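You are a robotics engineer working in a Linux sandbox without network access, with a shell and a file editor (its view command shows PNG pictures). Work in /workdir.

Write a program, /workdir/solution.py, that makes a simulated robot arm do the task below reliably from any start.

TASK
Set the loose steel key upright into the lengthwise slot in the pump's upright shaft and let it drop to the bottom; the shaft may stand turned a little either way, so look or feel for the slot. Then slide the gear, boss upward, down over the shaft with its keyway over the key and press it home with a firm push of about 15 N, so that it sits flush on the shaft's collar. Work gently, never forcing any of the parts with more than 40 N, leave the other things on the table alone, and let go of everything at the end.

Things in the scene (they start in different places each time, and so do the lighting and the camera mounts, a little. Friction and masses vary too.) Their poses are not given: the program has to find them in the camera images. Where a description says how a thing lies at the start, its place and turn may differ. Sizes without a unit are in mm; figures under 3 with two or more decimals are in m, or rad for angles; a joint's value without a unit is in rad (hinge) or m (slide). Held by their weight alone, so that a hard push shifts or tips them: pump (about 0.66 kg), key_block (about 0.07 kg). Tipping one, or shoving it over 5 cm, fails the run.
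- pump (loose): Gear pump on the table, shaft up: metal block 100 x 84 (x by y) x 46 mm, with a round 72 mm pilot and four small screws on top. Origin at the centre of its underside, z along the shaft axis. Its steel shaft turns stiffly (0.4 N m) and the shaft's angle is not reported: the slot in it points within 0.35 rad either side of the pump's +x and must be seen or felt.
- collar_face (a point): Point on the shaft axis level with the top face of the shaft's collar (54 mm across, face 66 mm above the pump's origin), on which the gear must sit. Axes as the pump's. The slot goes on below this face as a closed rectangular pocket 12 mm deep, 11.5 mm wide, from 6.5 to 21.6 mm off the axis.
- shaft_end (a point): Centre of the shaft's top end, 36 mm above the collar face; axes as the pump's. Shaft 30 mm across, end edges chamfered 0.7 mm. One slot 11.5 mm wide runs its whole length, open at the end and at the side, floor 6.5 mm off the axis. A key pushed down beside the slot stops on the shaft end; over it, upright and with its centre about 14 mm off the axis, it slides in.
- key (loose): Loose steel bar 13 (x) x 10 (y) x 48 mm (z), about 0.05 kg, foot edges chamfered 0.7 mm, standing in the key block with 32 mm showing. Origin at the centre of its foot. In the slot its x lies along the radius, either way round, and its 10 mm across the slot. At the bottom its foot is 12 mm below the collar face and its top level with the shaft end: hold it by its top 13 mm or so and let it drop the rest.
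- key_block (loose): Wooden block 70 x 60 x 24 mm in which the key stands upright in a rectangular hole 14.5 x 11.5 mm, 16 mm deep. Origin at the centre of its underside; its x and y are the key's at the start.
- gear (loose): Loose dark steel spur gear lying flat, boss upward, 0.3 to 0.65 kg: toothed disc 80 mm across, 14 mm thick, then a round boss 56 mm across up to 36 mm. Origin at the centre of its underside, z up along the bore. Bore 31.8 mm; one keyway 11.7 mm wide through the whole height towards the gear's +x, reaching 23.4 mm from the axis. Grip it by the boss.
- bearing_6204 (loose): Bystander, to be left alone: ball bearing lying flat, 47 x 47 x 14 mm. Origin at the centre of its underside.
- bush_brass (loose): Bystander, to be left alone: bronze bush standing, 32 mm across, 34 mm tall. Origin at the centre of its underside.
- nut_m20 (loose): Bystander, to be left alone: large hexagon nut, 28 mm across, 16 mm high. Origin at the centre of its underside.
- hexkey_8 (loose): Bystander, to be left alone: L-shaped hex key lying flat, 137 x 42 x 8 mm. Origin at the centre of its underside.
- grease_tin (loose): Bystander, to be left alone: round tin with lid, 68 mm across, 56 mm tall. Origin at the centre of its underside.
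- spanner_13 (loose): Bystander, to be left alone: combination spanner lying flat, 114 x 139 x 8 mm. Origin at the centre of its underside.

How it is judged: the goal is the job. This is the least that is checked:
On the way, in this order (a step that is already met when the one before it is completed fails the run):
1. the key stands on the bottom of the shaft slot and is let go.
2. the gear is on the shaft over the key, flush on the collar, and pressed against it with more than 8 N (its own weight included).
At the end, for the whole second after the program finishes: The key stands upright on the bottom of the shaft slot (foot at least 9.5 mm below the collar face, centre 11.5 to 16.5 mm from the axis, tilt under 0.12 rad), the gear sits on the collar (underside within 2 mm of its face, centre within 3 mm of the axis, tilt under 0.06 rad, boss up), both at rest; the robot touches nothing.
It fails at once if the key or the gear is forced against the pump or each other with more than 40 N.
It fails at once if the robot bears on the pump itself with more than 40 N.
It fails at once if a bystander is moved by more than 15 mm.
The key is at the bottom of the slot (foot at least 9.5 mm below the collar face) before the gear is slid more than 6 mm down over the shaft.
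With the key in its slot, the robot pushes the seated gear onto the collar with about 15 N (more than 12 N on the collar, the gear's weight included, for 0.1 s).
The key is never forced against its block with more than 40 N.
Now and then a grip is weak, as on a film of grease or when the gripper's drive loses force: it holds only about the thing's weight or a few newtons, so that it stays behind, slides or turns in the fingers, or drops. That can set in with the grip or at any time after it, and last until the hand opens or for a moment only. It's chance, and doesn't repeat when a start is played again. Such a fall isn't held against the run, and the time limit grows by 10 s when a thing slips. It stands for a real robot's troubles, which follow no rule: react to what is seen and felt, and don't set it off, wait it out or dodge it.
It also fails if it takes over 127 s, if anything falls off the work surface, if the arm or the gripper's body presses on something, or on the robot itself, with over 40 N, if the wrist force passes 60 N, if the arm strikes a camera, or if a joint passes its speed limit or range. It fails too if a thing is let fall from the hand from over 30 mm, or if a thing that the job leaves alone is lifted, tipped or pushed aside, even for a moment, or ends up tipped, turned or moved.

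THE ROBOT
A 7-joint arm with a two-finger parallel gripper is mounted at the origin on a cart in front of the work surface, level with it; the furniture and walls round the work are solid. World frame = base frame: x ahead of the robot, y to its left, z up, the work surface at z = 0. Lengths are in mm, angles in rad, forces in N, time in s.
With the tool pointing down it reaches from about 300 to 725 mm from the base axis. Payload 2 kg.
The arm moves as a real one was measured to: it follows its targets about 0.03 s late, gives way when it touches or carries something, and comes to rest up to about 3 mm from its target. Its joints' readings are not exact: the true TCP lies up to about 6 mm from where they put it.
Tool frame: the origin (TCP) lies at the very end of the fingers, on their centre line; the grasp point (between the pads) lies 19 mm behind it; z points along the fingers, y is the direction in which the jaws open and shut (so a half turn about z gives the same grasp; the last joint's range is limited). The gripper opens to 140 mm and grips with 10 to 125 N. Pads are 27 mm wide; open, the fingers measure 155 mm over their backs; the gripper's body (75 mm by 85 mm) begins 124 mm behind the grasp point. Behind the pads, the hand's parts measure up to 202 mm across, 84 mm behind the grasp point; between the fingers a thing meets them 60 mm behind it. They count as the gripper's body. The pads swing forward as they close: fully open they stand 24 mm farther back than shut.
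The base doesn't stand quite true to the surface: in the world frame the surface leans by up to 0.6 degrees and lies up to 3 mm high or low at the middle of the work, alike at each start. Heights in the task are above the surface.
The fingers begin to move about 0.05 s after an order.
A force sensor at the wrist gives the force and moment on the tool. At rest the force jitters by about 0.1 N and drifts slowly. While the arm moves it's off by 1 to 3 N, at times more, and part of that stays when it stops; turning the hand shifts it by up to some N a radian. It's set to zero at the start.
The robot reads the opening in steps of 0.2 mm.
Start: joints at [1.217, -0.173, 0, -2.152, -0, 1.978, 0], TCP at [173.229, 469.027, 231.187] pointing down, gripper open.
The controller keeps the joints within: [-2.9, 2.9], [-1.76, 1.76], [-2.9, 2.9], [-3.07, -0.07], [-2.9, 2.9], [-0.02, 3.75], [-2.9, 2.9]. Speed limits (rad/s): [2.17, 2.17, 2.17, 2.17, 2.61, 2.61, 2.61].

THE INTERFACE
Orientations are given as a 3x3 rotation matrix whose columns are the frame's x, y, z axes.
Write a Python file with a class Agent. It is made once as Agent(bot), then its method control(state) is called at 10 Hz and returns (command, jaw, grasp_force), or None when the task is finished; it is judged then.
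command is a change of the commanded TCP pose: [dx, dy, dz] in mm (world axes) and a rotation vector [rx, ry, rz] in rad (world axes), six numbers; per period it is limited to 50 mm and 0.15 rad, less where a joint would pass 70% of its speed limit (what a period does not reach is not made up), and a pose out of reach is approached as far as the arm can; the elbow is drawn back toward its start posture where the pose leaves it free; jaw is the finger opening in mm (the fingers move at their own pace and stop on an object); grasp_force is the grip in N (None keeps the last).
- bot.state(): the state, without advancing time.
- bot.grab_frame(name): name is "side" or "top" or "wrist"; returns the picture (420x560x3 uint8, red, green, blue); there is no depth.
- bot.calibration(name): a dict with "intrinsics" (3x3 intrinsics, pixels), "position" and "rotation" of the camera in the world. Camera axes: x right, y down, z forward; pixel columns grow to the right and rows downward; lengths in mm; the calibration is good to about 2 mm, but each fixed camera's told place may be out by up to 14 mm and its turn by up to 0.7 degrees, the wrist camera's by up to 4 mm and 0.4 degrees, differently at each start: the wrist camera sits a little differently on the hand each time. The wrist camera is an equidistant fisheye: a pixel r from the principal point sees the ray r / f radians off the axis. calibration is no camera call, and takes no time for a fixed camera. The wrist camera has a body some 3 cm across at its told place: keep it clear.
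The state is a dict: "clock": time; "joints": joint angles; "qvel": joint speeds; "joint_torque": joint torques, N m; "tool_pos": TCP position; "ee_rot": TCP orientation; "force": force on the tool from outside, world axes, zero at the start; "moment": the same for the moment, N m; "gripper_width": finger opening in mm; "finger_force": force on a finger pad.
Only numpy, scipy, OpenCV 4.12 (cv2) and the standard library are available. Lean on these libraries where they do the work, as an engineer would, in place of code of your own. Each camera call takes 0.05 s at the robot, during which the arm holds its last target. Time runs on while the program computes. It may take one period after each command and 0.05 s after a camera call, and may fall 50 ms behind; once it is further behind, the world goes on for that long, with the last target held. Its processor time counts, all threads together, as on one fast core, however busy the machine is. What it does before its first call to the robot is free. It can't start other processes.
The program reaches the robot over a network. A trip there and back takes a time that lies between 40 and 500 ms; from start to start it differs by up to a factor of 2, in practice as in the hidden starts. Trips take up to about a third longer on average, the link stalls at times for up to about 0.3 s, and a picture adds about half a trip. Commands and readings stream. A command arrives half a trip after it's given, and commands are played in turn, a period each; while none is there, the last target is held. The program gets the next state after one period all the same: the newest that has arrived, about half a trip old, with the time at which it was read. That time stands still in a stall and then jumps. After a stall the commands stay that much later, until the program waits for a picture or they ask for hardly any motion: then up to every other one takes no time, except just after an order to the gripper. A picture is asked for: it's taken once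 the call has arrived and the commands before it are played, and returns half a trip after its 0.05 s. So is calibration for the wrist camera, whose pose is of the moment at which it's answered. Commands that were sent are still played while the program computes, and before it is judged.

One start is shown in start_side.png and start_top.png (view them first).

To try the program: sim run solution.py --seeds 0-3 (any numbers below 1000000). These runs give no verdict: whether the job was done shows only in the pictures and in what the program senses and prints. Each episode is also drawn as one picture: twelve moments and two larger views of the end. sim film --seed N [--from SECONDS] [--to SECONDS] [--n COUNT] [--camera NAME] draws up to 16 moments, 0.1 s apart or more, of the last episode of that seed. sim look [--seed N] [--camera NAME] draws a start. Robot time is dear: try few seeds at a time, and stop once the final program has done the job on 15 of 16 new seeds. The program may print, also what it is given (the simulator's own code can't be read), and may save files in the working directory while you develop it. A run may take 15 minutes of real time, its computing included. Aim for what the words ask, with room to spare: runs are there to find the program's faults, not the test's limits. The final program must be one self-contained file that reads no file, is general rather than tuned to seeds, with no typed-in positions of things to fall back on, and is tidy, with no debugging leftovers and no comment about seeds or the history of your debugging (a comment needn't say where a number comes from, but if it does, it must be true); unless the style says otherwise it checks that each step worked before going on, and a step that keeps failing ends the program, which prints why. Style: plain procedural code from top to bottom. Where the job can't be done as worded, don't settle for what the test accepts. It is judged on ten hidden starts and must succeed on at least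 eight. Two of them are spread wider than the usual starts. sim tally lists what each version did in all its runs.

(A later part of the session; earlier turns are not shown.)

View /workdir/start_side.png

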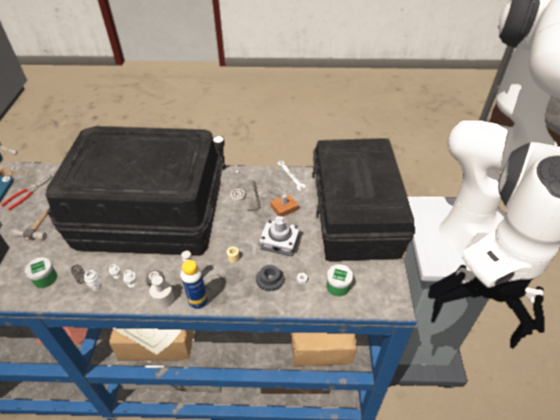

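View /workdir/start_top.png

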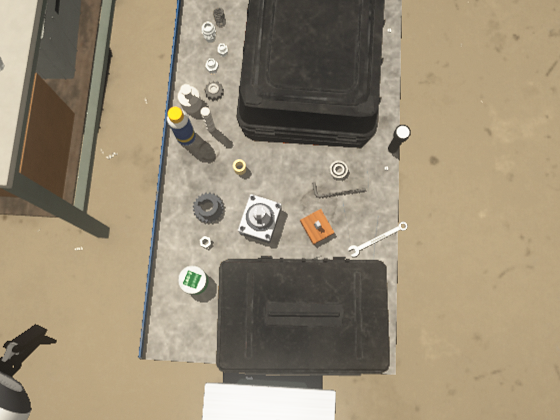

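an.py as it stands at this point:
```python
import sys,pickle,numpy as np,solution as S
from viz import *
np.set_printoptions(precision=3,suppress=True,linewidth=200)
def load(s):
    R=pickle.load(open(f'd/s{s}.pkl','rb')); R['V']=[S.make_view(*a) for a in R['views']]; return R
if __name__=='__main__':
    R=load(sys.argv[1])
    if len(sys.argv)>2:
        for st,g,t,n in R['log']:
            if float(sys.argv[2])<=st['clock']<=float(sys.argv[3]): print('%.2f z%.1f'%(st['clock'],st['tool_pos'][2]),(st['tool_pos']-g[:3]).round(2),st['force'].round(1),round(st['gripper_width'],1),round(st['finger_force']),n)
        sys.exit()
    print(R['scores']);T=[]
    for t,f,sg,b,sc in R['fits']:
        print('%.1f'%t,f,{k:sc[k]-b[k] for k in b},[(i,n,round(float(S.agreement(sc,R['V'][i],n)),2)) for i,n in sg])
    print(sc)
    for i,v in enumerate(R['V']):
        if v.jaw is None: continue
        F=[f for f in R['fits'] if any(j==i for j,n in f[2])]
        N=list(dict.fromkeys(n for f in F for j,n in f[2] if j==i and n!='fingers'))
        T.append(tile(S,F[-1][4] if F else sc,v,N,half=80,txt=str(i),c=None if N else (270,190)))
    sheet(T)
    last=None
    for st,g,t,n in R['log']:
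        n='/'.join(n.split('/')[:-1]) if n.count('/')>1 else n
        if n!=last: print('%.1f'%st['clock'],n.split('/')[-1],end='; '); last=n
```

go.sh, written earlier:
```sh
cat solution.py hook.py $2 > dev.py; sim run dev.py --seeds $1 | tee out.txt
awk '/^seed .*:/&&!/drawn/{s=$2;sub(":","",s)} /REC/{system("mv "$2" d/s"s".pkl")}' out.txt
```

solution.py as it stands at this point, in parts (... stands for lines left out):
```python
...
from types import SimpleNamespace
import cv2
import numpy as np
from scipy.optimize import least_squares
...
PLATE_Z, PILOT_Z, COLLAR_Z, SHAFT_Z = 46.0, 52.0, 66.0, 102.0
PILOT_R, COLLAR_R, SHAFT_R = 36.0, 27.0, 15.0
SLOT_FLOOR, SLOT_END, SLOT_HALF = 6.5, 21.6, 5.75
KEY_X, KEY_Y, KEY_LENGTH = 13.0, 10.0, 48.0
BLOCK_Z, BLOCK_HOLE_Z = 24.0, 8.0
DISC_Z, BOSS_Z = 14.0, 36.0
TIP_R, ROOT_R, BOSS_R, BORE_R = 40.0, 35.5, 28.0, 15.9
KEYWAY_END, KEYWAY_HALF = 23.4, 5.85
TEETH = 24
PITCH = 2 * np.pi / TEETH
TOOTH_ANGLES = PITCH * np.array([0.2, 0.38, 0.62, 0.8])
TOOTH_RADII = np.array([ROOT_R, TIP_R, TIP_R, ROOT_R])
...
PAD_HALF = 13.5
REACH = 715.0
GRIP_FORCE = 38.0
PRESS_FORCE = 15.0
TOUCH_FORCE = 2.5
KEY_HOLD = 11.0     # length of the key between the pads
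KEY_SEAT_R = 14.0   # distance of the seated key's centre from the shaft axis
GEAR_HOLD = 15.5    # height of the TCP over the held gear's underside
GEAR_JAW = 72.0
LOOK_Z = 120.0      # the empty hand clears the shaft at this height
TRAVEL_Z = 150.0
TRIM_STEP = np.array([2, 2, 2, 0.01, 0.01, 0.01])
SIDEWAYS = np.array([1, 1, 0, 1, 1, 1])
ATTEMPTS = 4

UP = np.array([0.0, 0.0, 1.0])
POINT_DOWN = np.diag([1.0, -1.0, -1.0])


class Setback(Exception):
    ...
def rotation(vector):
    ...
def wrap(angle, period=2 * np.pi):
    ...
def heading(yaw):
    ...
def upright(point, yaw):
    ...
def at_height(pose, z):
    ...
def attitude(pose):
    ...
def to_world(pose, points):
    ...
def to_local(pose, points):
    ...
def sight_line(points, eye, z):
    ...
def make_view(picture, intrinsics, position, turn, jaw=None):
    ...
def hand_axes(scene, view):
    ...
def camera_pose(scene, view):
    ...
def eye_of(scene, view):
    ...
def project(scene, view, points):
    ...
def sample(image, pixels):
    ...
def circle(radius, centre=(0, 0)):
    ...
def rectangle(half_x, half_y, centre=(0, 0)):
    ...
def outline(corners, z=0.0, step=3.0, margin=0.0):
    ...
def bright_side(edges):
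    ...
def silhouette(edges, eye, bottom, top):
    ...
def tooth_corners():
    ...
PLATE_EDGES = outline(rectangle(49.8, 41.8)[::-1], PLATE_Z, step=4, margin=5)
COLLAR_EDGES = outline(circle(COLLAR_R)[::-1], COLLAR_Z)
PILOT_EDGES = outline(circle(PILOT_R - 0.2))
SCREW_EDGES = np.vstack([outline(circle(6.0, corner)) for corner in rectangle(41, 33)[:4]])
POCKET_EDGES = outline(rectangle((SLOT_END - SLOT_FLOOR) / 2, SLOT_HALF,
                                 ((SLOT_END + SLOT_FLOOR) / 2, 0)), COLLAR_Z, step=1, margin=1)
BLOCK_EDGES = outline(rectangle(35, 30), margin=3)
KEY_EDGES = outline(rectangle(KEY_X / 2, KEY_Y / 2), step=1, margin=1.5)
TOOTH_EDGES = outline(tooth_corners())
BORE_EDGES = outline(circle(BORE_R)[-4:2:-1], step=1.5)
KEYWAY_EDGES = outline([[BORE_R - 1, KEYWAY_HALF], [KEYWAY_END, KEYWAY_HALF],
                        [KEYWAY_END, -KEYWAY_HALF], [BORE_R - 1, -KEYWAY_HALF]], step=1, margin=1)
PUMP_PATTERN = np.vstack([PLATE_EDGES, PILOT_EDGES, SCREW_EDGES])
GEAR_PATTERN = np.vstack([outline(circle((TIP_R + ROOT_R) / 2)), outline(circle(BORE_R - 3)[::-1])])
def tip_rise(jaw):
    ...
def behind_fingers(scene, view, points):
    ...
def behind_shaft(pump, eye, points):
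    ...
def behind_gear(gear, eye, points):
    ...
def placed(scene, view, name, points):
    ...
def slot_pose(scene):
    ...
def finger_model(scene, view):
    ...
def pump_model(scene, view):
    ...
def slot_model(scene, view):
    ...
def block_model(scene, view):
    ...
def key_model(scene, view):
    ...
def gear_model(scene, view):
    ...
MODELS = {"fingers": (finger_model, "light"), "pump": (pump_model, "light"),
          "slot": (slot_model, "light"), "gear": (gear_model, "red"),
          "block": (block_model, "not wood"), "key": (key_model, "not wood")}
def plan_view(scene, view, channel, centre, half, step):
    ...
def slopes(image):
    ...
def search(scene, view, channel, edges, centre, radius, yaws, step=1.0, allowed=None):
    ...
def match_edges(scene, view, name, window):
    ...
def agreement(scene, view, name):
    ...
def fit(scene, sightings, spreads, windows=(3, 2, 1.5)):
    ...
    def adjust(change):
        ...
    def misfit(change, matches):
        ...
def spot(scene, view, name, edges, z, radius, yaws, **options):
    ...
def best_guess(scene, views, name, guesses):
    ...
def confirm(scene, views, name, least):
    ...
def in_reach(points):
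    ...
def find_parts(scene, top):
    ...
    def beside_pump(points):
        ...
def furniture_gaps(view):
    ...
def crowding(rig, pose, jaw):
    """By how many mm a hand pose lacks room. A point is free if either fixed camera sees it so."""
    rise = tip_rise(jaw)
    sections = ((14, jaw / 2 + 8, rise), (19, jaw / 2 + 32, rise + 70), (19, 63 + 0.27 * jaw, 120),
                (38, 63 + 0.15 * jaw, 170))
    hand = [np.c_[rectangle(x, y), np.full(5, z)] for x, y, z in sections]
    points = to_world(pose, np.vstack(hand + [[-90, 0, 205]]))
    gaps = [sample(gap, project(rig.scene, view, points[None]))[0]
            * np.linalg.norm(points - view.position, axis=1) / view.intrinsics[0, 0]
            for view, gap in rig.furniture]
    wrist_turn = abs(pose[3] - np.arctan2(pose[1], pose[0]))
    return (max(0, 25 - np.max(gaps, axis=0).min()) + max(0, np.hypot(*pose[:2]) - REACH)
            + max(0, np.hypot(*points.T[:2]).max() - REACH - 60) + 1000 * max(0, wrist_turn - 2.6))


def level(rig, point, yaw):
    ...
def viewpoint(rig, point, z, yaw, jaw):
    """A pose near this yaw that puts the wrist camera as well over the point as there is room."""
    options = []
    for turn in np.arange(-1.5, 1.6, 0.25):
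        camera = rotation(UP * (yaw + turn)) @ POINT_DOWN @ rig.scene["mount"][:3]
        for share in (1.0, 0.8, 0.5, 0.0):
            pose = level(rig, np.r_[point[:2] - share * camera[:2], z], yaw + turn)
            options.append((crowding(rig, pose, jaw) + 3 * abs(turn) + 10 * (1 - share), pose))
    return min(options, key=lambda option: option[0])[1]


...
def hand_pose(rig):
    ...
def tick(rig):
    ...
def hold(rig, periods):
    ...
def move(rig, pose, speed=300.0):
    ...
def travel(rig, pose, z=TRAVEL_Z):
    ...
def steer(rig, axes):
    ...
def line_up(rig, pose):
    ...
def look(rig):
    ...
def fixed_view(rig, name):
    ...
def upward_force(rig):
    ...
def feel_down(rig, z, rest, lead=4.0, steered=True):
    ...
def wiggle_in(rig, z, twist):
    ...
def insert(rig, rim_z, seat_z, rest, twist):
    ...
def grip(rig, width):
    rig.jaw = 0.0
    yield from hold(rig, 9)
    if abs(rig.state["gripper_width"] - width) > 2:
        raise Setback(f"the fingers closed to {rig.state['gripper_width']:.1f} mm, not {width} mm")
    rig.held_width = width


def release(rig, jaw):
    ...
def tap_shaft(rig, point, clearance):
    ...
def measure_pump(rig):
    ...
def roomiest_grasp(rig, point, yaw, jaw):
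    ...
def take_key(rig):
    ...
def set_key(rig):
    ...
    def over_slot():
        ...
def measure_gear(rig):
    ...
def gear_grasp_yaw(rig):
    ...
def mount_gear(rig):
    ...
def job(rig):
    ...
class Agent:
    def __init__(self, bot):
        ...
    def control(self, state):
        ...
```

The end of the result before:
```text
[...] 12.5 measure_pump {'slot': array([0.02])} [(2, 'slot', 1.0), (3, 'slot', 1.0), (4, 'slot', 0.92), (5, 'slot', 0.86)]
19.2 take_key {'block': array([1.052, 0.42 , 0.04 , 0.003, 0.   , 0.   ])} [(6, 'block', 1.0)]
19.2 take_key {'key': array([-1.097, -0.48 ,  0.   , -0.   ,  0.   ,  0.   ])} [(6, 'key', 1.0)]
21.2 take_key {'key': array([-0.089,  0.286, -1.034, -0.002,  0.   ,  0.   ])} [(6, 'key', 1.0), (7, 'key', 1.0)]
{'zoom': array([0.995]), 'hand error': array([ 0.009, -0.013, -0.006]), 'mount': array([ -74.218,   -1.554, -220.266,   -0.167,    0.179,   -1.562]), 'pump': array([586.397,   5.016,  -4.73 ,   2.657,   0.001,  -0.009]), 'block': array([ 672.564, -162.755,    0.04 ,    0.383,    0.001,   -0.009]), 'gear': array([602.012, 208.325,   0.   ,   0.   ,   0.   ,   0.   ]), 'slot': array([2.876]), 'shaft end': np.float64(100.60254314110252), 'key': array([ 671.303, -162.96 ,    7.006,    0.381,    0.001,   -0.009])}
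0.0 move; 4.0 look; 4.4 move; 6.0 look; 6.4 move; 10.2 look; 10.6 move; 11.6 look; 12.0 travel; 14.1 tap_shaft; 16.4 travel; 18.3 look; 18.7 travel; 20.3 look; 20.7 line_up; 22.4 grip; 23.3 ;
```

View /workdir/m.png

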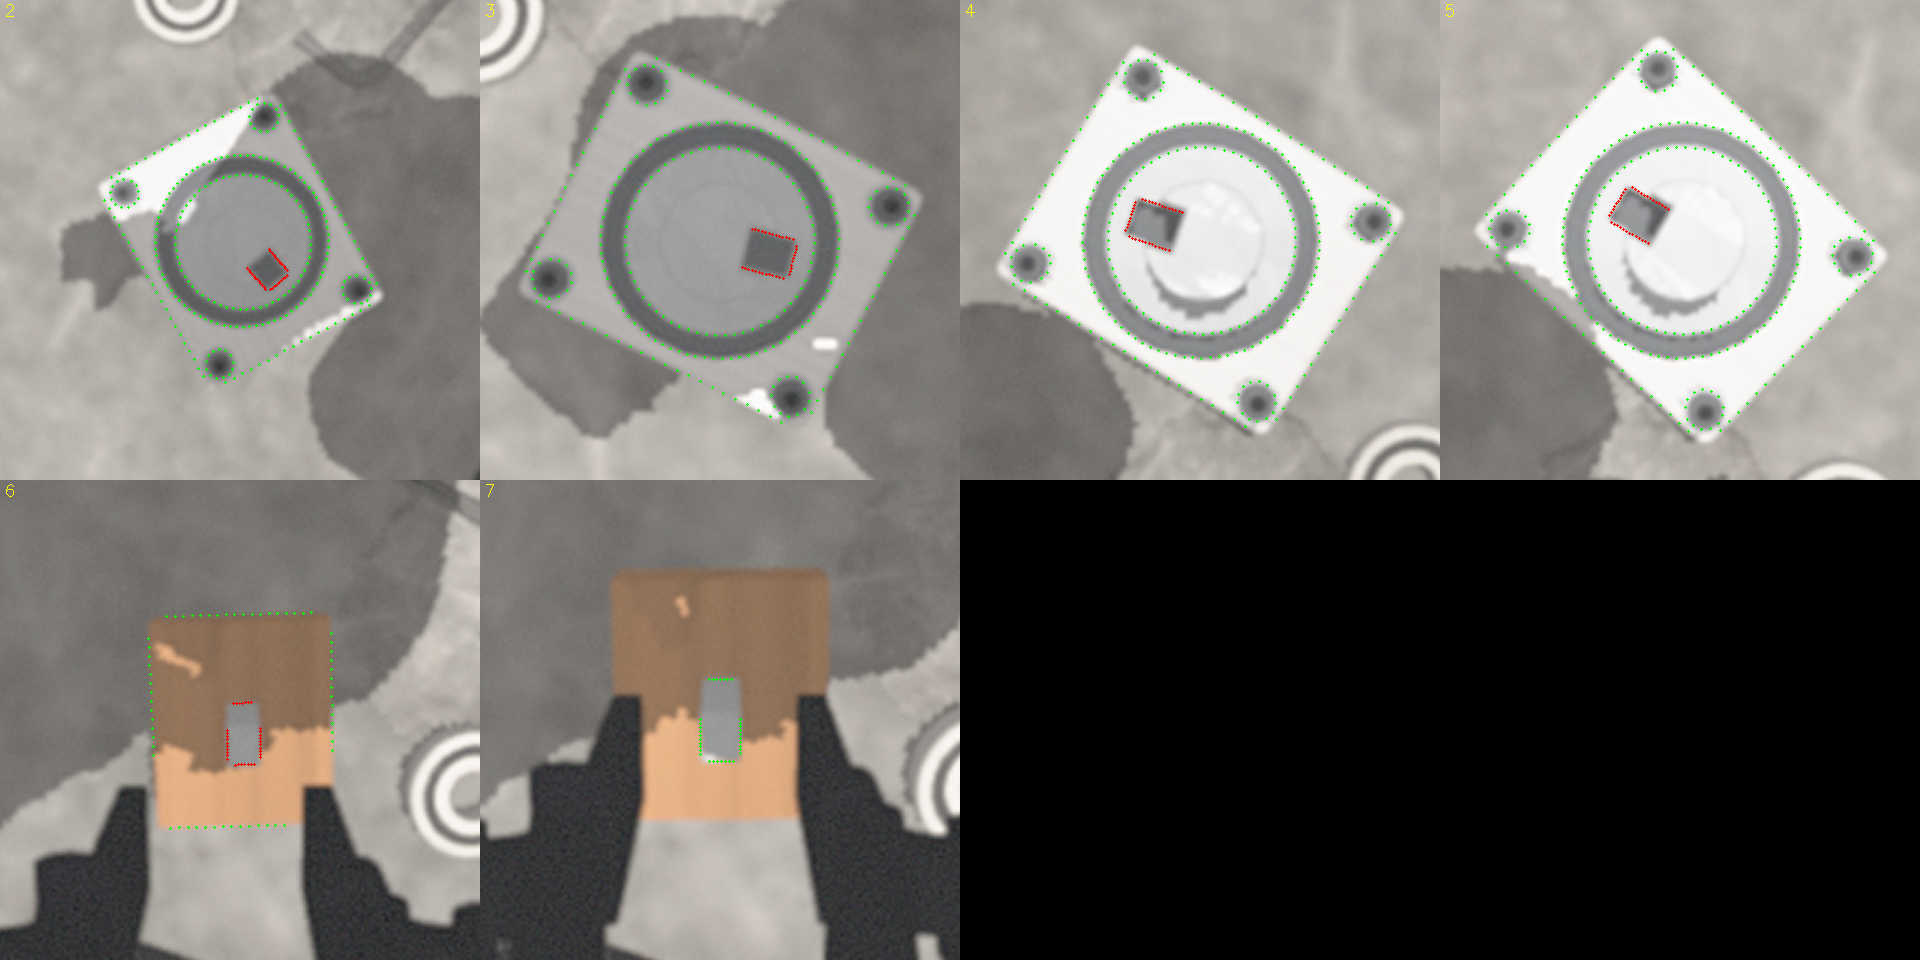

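```bash
cd /workdir; python3 an.py 0 14.5 17; python3 an.py 0 21.2 24; cat > t3.py <<'E'
from an import *
from solution import *
import copy
R=load(0);V=R['V'];sc0=R['fits'][-1][4]
rig=SimpleNamespace(scene=sc0,furniture=[(v,furniture_gaps(v)) for v in V[:2]])
for z in(20,120):
  for yaw in (0,.8,1.57): print(z,yaw,[round(float(crowding(rig,upright([x,0,z],yaw),72))) for x in range(480,720,20)])
views=V[2:6]
for z in (None,-1.4):
    sc=copy.deepcopy(R['fits'][1][4])
    if z: sc['pump'][2]=z
    fit(sc,[(v,n) for v in views for n in('fingers','pump')],{"mount": [3, 3, 3, 0.015, 0.015, 0.01], "zoom": [0.015], "hand error": [0.007] * 3,"pump": [9, 9, .2 if z else 5, 0.05, 0.007, 0.007]},(8,5,3,2,1.5)); print(sc)
    for v in views:
        s=copy.deepcopy(sc);fit(s,[(v,'pump')],{'pump':[3,3,5,.05,0,0]});print(s['pump']-sc['pump'])
    sc['key']=sc0['key'];sc['block']=sc0['block'];sc['key'][4:]=sc['block'][4:]=sc['pump'][4:]
    for n in('key','block'): fit(sc,[(V[6],n),(V[7],n)],{n:[3,3,3,.02,0,0]});print(sc[n])
E
python3 t3.py
```

```text
14.50 z103.5 [-0.55  0.08  0.24] [ 0.3 -1.8  0.2] 0.0 0 measure_pump/tap_shaft/hold
14.59 z103.5 [-0.53  0.12  0.26] [ 0.2 -1.9 -0. ] 0.0 0 measure_pump/tap_shaft/hold
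14.68 z103.5 [-0.56  0.11  0.24] [ 0.2 -1.9  0. ] 0.0 0 measure_pump/tap_shaft/hold
14.82 z103.5 [-0.55  0.12  0.9 ] [ 0.2 -2.   0. ] 0.0 0 measure_pump/tap_shaft/feel_down
14.91 z103.5 [-0.54  0.12  1.57] [ 0.1 -2.   0. ] 0.0 0 measure_pump/tap_shaft/feel_down
14.99 z103.5 [-0.54  0.1   2.23] [ 0.3 -2.   0.1] 0.0 0 measure_pump/tap_shaft/feel_down
15.07 z103.5 [-0.56  0.12  2.86] [ 0.2 -1.9 -0. ] 0.0 0 measure_pump/tap_shaft/feel_down
15.21 z103.5 [-0.52  0.08  3.56] [ 0.1 -2.   0. ] 0.0 0 measure_pump/tap_shaft/feel_down
15.31 z103.3 [-0.5  0.1  4. ] [ 0.1 -2.   0. ] 0.0 0 measure_pump/tap_shaft/feel_down
15.41 z102.7 [-0.67  0.08  4.  ] [ 0.2 -2.1  0.2] 0.0 0 measure_pump/tap_shaft/feel_down
15.47 z102.2 [-0.73  0.06  4.  ] [ 0.1 -1.9 -0.1] 0.0 0 measure_pump/tap_shaft/feel_down
15.60 z101.4 [-0.61  0.08  3.79] [ 0.4 -2.2  0.1] 0.0 0 measure_pump/tap_shaft/feel_down
15.69 z100.8 [-0.52  0.08  3.86] [ 0.5 -2.  -0.2] 0.0 0 measure_pump/tap_shaft/feel_down
15.80 z100.6 [-0.45  0.09  4.  ] [-0.2 -1.7  2.2] -0.0 1 measure_pump/tap_shaft/feel_down
15.91 z100.6 [-0.45  0.05 -0.5 ] [-0.5 -1.6  2.5] -0.0 1 measure_pump/tap_shaft/move
16.01 z100.6 [-0.44  0.05 -5.76] [-0.9 -1.6  3.9] -0.0 2 measure_pump/tap_shaft/move
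16.11 z100.5 [ -0.45   0.06 -12.25] [-1.3 -1.7  5.1] -0.0 3 measure_pump/tap_shaft/move
16.21 z100.6 [ -0.42   0.06 -17.45] [-1.3 -1.7  4.7] -0.0 2 measure_pump/tap_shaft/move
16.31 z101.0 [ -0.14   0.05 -18.98] [ 0.1 -2.1 -0.8] -0.0 0 measure_pump/tap_shaft/move
16.38 z103.5 [  0.65   1.13 -16.45] [-0.1 -2.3 -1. ] -0.0 0 set_key/take_key/travel/move
16.50 z112.0 [-1.09  4.63 -8.03] [ 0.4 -1.8  0.2] -0.0 0 set_key/take_key/travel/move
16.61 z119.4 [-4.76 10.34 -0.57] [ 0.2 -1.9  1.2] -0.0 0 set_key/take_key/travel/move
16.70 z120.9 [-9.23 17.93  0.87] [-0.  -1.6 -0.2] -0.0 0 set_key/take_key/travel/move
16.79 z120.7 [-14.65  26.89   0.66] [ 0.1 -1.7 -0.4] 5.9 0 set_key/take_key/travel/move
16.89 z120.7 [-20.14  36.15   0.72] [ 0.7 -1.4  0.2] 30.7 0 set_key/take_key/travel/move
21.28 z64.0 [-0.45 -0.08  6.9 ] [ 0.6 -0.1  0.2] 36.1 0 set_key/take_key/line_up/move
21.39 z64.0 [-0.46 -0.17 13.08] [ 0.6 -0.3  0.2] 36.1 0 set_key/take_key/line_up/move
21.46 z64.0 [-0.47 -0.26 18.11] [ 0.6 -0.1  0.1] 36.1 0 set_key/take_key/line_up/move
21.56 z63.5 [-0.02 -0.35 19.47] [ 0.7 -0.3  0.4] 36.1 0 set_key/take_key/line_up/move
21.68 z58.0 [-0.9   0.06 13.96] [0.4 0.4 0.7] 36.1 0 set_key/take_key/line_up/hold
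21.79 z50.1 [-0.66  0.12  6.12] [ 0.5  0.3 -0.3] 36.1 0 set_key/take_key/line_up/hold
21.88 z45.9 [-0.25 -0.01  1.92] [ 0.8 -0.5 -0.2] 36.1 0 set_key/take_key/line_up/hold
21.99 z44.3 [-0.25 -0.05  0.25] [ 0.5 -0.4 -0.2] 36.1 0 set_key/take_key/line_up/hold
22.07 z44.2 [-0.12  0.04  0.23] [ 0.6 -0.4  0.1] 36.1 0 set_key/take_key/line_up/hold
22.15 z44.2 [-0.12  0.09  0.21] [ 0.5 -0.2 -0. ] 36.1 0 set_key/take_key/line_up/hold
22.15 z44.2 [-0.12  0.09  0.21] [ 0.5 -0.2 -0. ] 36.1 0 set_key/take_key/line_up/hold
22.39 z44.2 [-0.12  0.02  0.21] [ 0.5 -0.3  0. ] 36.1 0 set_key/take_key/grip/hold
22.45 z44.2 [-0.13  0.03  0.19] [ 0.6 -0.2  0.1] 36.1 0 set_key/take_key/grip/hold
22.57 z44.2 [-0.13  0.05  0.21] [ 0.6 -0.3  0.2] 36.1 0 set_key/take_key/grip/hold
22.69 z44.2 [-0.15  0.03  0.18] [ 0.5 -0.3  0.1] 36.1 0 set_key/take_key/grip/hold
22.77 z44.2 [-0.14  0.02  0.18] [ 0.6 -0.3  0.1] 36.1 0 set_key/take_key/grip/hold
22.87 z44.2 [-0.14  0.06  0.18] [ 0.8 -0.2  0.1] 28.1 0 set_key/take_key/grip/hold
22.99 z44.7 [ 0.22 -0.05  0.73] [ 0.2 -0.3  0.1] 7.1 40 set_key/take_key/grip/hold
23.08 z44.6 [-0.    0.04  0.55] [ 0.5 -0.5 -0.3] 7.1 40 set_key/take_key/grip/hold
23.19 z44.4 [-0.13  0.05  0.44] [ 0.5 -0.5 -0. ] 7.1 40 set_key/take_key/grip/hold
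23.28 z44.4 [-0.13  0.04  0.43] [ 0.6 -0.5 -0.1] 7.1 40 
20 0 [77, 57, 37, 15, 0, 0, 0, 0, 0, 4, 24, 43]
20 0.8 [70, 50, 30, 8, 0, 0, 0, 6, 23, 46, 66, 90]
20 1.57 [76, 56, 36, 13, 0, 0, 0, 1, 20, 41, 60, 88]
120 0 [29, 28, 23, 3, 0, 0, 0, 0, 10, 32, 50, 57]
120 0.8 [57, 37, 15, 0, 0, 0, 0, 18, 29, 47, 64, 82]
120 1.57 [68, 48, 28, 6, 0, 0, 2, 22, 44, 64, 83, 110]
{'zoom': array([0.995]), 'hand error': array([ 0.009, -0.013, -0.006]), 'mount': array([ -74.218,   -1.552, -220.268,   -0.167,    0.179,   -1.562]), 'pump': array([586.398,   5.017,  -4.732,   2.657,   0.001,  -0.009]), 'block': array([ 679.512, -164.175,    0.   ,    0.36 ,    0.   ,    0.   ]), 'gear': array([602.012, 208.325,   0.   ,   0.   ,   0.   ,   0.   ])}
[-0.012  0.042  0.186 -0.002  0.     0.   ]
[ 0.007 -0.078  0.605 -0.     0.     0.   ]
[-0.067  0.083 -0.544  0.001  0.     0.   ]
[ 0.095 -0.043 -0.223  0.     0.     0.   ]
[ 671.43  -162.863    6.338    0.375    0.001   -0.009]
[ 672.262 -162.725   -0.275    0.384    0.001   -0.009]
{'zoom': array([0.968]), 'hand error': array([ 0.01 , -0.013, -0.006]), 'mount': array([ -73.722,   -1.642, -214.123,   -0.171,    0.182,   -1.561]), 'pump': array([586.351,   5.1  ,  -2.011,   2.657,   0.   ,  -0.01 ]), 'block': array([ 679.512, -164.175,    0.   ,    0.36 ,    0.   ,    0.   ]), 'gear': array([602.012, 208.325,   0.   ,   0.   ,   0.   ,   0.   ])}
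[ 0.03   0.076  2.106 -0.002  0.     0.   ]
[ 0.02  -0.084 -0.462 -0.     0.     0.   ]
[-0.053  0.109 -1.057  0.001  0.     0.   ]
[ 0.109 -0.01  -0.71  -0.     0.     0.   ]
[ 671.899 -162.607    5.678    0.374    0.      -0.01 ]
[ 672.202 -162.575    1.412    0.384    0.      -0.01 ]
```

```bash
cd /workdir; python3 - <<'E'
s=open('solution.py').read()
s=s.replace('''    hand = [np.c_[rectangle(x, y), np.full(5, z)] for x, y, z in sections]
    points = to_world(pose, np.vstack(hand + [[-90, 0, 205]]))
''','''    points = to_world(pose, np.vstack([np.c_[rectangle(x, y), [z] * 5] for x, y, z in sections]))
''')
s=s.replace('''    return (max(0, 25 - np.max(gaps, axis=0).min()) + max(0, np.hypot(*pose[:2]) - REACH)
            + max(0, np.hypot(*points.T[:2]).max() - REACH - 60) + 1000 * max(0, wrist_turn - 2.6))
''','''    gaps = np.minimum(np.max(gaps, axis=0), REACH + 80 - np.hypot(*points.T[:2]))
    gaps = np.maximum(gaps, points[:, 2] - FREE_Z)
    return (max(0, 20 - gaps.min()) + 2 * max(0, np.hypot(*pose[:2]) - REACH)
            + 1000 * max(0, wrist_turn - 2.6))
''')
s=s.replace('''TRAVEL_Z = 150.0
''','''TRAVEL_Z = 150.0
FREE_Z = 220.0      # nothing on the bench is taller
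''')
s=s.replace("3 * abs(turn) + 10 * (1 - share)","6 * abs(turn) + 10 * (1 - share)")
s=s.replace('''    if abs(rig.state["gripper_width"] - width) > 2:''','''    if not -5 < rig.state["gripper_width"] - width < 1.5:''').replace("rig.held_width = width",'rig.held_width = rig.state["gripper_width"]')
open('solution.py','w').write(s)
E
bash go.sh 0-1; python3 an.py 1; cp m.png m1.png; python3 an.py 0
```

View /workdir/m.png

View /workdir/m1.png

```text
seed 0: ran (70.48 s, 1.07 s of it while the program computed)
  peaks (forces smoothed over 0.04 s; joint_speed as a share of its limit): {'wrist_N': 15.23, 'joint_speed': 0.6}
  printed:
    REC d/r1728379.pkl
seed 1: ran (78.02 s, 1.08 s of it while the program computed)
  peaks (forces smoothed over 0.04 s; joint_speed as a share of its limit): {'wrist_N': 15.45, 'joint_speed': 0.54}
  printed:
    REC d/r1699759.pkl
seed 0 drawn, picture: /workdir/pics/film_5_0.png
seed 1 drawn, picture: /workdir/pics/film_5_1.png
2 run
[0.9, 0.87, 0.57, 0.92, 0.86, 0.53]
5.9 measure_pump {'pump': array([ 0.277, -0.241, -2.514,  0.011,  0.   ,  0.   ])} [(2, 'pump', 1.0)]
13.4 measure_pump {'mount': array([ 3.371, -0.59 ,  0.53 ,  0.023, -0.008,  0.002])} [(2, 'fingers', 0.97), (3, 'fingers', 1.0), (4, 'fingers', 1.0), (5, 'fingers', 1.0)]
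13.4 measure_pump {'mount': array([-4.214, -0.302,  4.417, -0.019,  0.016,  0.   ]), 'zoom': array([-0.013]), 'hand error': array([ 0.007, -0.01 , -0.001]), 'pump': array([-1.809,  3.822, -1.073,  0.001,  0.003, -0.002])} [(2, 'fingers', 0.94), (3, 'fingers', 1.0), (4, 'fingers', 1.0), (5, 'fingers', 1.0), (2, 'pump', 1.0), (3, 'pump', 1.0), (4, 'pump', 0.96), (5, 'pump', 0.95)]
13.4 measure_pump {'slot': array([0.03])} [(2, 'slot', 0.79), (3, 'slot', 0.92), (4, 'slot', 0.91), (5, 'slot', 0.92)]
20.2 take_key {'block': array([-0.018, -0.256, -1.166,  0.008,  0.   ,  0.   ])} [(6, 'block', 1.0)]
20.2 take_key {'key': array([-0.357,  0.061,  0.   , -0.002,  0.   ,  0.   ])} [(6, 'key', 1.0)]
23.0 take_key {'key': array([ 0.057, -0.379, -6.083, -0.001,  0.   ,  0.   ])} [(6, 'key', 1.0), (7, 'key', 1.0)]
30.9 set_key {'pump': array([0.267, 0.83 , 0.   , 0.   , 0.   , 0.   ])} [(9, 'pump', 1.0), (9, 'slot', 1.0)]
47.4 measure_gear {'gear': array([ 1.719, -0.64 , -0.568, -0.006,  0.   ,  0.   ])} [(12, 'gear', 0.78)]
52.7 mount_gear {'gear': array([ 0.453, -0.568,  1.987, -0.009,  0.   ,  0.   ])} [(12, 'gear', 0.9), (13, 'gear', 0.83)]
60.5 mount_gear {'gear': array([0.091, 0.197, 0.059, 0.005, 0.   , 0.   ])} [(14, 'gear', 0.92)]
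60.5 mount_gear {'pump': array([ 0.474, -0.392,  0.   ,  0.   ,  0.   ,  0.   ])} [(14, 'pump', 1.0)]
76.5 mount_gear {'gear': array([ 0.754, -0.398,  2.975,  0.   ,  0.   ,  0.   ])} [(15, 'gear', 0.87)]
{'zoom': array([0.987]), 'hand error': array([ 0.007, -0.01 , -0.001]), 'mount': array([ -73.019,   -4.871, -219.398,   -0.165,    0.179,   -1.562]), 'pump': array([612.078, -73.951,  -3.587,   0.452,   0.003,  -0.002]), 'block': array([611.85 , 169.274,  -1.166,   2.588,   0.003,  -0.002]), 'gear': array([612.683, -74.52 ,  65.387,   3.463,   0.003,  -0.002]), 'slot': array([3.463]), 'shaft end': np.float64(100.98385583758616), 'key': array([611.532, 168.935,   0.75 ,   2.585,   0.003,  -0.002])}
0.0 move; 4.8 look; 5.2 move; 7.0 look; 7.4 move; 9.7 look; 10.1 move; 12.2 look; 12.7 travel; 14.9 tap_shaft; 17.5 travel; 19.1 look; 19.5 travel; 21.9 look; 22.3 line_up; 24.2 grip; 25.1 take_key; 25.9 look; 26.3 travel; 29.9 look; 30.3 line_up; 33.2 insert; 40.8 move; 41.0 hold; 41.2 release; 41.6 look; 42.0 travel; 44.2 look; 44.6 travel; 46.3 look; 46.7 travel; 51.6 look; 52.0 line_up; 54.3 grip; 55.1 travel; 59.4 look; 59.9 line_up; 61.4 insert; 69.4 mount_gear; 72.9 move; 73.2 hold; 73.4 release; 73.8 travel; 75.4 look; 75.8 ; [0.92, 0.92, 0.65, 0.87, 0.81, 0.76]
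5.0 measure_pump {'pump': array([-0.331,  0.845, -1.207, -0.018,  0.   ,  0.   ])} [(2, 'pump', 0.95)]
11.7 measure_pump {'mount': array([-0.503,  1.672,  2.359,  0.007, -0.001,  0.004])} [(2, 'fingers', 0.94), (3, 'fingers', 1.0), (4, 'fingers', 1.0), (5, 'fingers', 1.0)]
11.7 measure_pump {'mount': array([-1.372,  1.453,  1.201, -0.001,  0.011, -0.   ]), 'zoom': array([-0.003]), 'hand error': array([ 0.006, -0.006, -0.002]), 'pump': array([-0.316,  1.231, -2.884, -0.002,  0.002, -0.004])} [(2, 'fingers', 0.94), (3, 'fingers', 1.0), (4, 'fingers', 1.0), (5, 'fingers', 1.0), (2, 'pump', 0.95), (3, 'pump', 0.96), (4, 'pump', 0.96), (5, 'pump', 0.99)]
11.7 measure_pump {'slot': array([0.021])} [(2, 'slot', 1.0), (3, 'slot', 1.0), (4, 'slot', 1.0), (5, 'slot', 0.92)]
18.4 take_key {'block': array([0.769, 0.438, 0.121, 0.008, 0.   , 0.   ])} [(6, 'block', 1.0)]
18.4 take_key {'key': array([-0.883, -0.412,  0.   , -0.005,  0.   ,  0.   ])} [(6, 'key', 1.0)]
20.5 take_key {'key': array([-0.655, -0.097,  2.529, -0.003,  0.   ,  0.   ])} [(6, 'key', 1.0), (7, 'key', 1.0)]
28.2 set_key {'pump': array([0.453, 0.159, 0.   , 0.   , 0.   , 0.   ])} [(9, 'pump', 1.0), (9, 'slot', 1.0)]
42.5 measure_gear {'gear': array([-0.023,  0.228, -0.011,  0.   ,  0.   ,  0.   ])} [(12, 'gear', 0.82)]
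46.5 mount_gear {'gear': array([-0.372,  0.115, -0.041,  0.   ,  0.   ,  0.   ])} [(12, 'gear', 0.85), (13, 'gear', 0.65)]
54.1 mount_gear {'gear': array([ 0.253, -0.514, -0.906,  0.006,  0.   ,  0.   ])} [(14, 'gear', 0.78)]
54.1 mount_gear {'pump': array([ 0.108, -0.479,  0.   ,  0.   ,  0.   ,  0.   ])} [(14, 'pump', 1.0)]
69.1 mount_gear {'gear': array([-0.025,  0.18 ,  0.378, -0.005,  0.   ,  0.   ])} [(15, 'gear', 0.91)]
{'zoom': array([0.997]), 'hand error': array([ 0.006, -0.006, -0.002]), 'mount': array([ -74.053,   -0.858, -220.775,   -0.164,    0.18 ,   -1.562]), 'pump': array([586.426,   4.581,  -4.091,   2.66 ,   0.002,  -0.004]), 'block': array([ 671.281, -162.737,    0.121,    0.388,    0.002,   -0.004]), 'gear': array([586.164,   4.622,  62.286,   2.877,   0.002,  -0.004]), 'slot': array([2.881]), 'shaft end': np.float64(100.60468121314189), 'key': array([ 669.714, -163.263,   10.651,    0.38 ,    0.002,   -0.004])}
0.0 move; 4.2 look; 4.6 move; 6.2 look; 6.6 move; 8.5 look; 8.9 move; 10.9 look; 11.3 travel; 13.3 tap_shaft; 15.6 travel; 17.5 look; 17.9 travel; 19.6 look; 20.0 line_up; 21.5 grip; 22.5 take_key; 23.5 look; 23.8 travel; 27.2 look; 27.6 line_up; 29.1 insert; 36.1 move; 36.3 hold; 36.5 release; 36.9 look; 37.3 travel; 39.3 look; 39.7 travel; 41.6 look; 42.0 travel; 45.5 look; 46.0 line_up; 47.7 grip; 48.6 travel; 53.2 look; 53.6 line_up; 54.9 insert; 62.2 mount_gear; 65.6 move; 66.0 hold; 66.2 release; 66.6 travel; 68.2 look; 68.6 ;
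```

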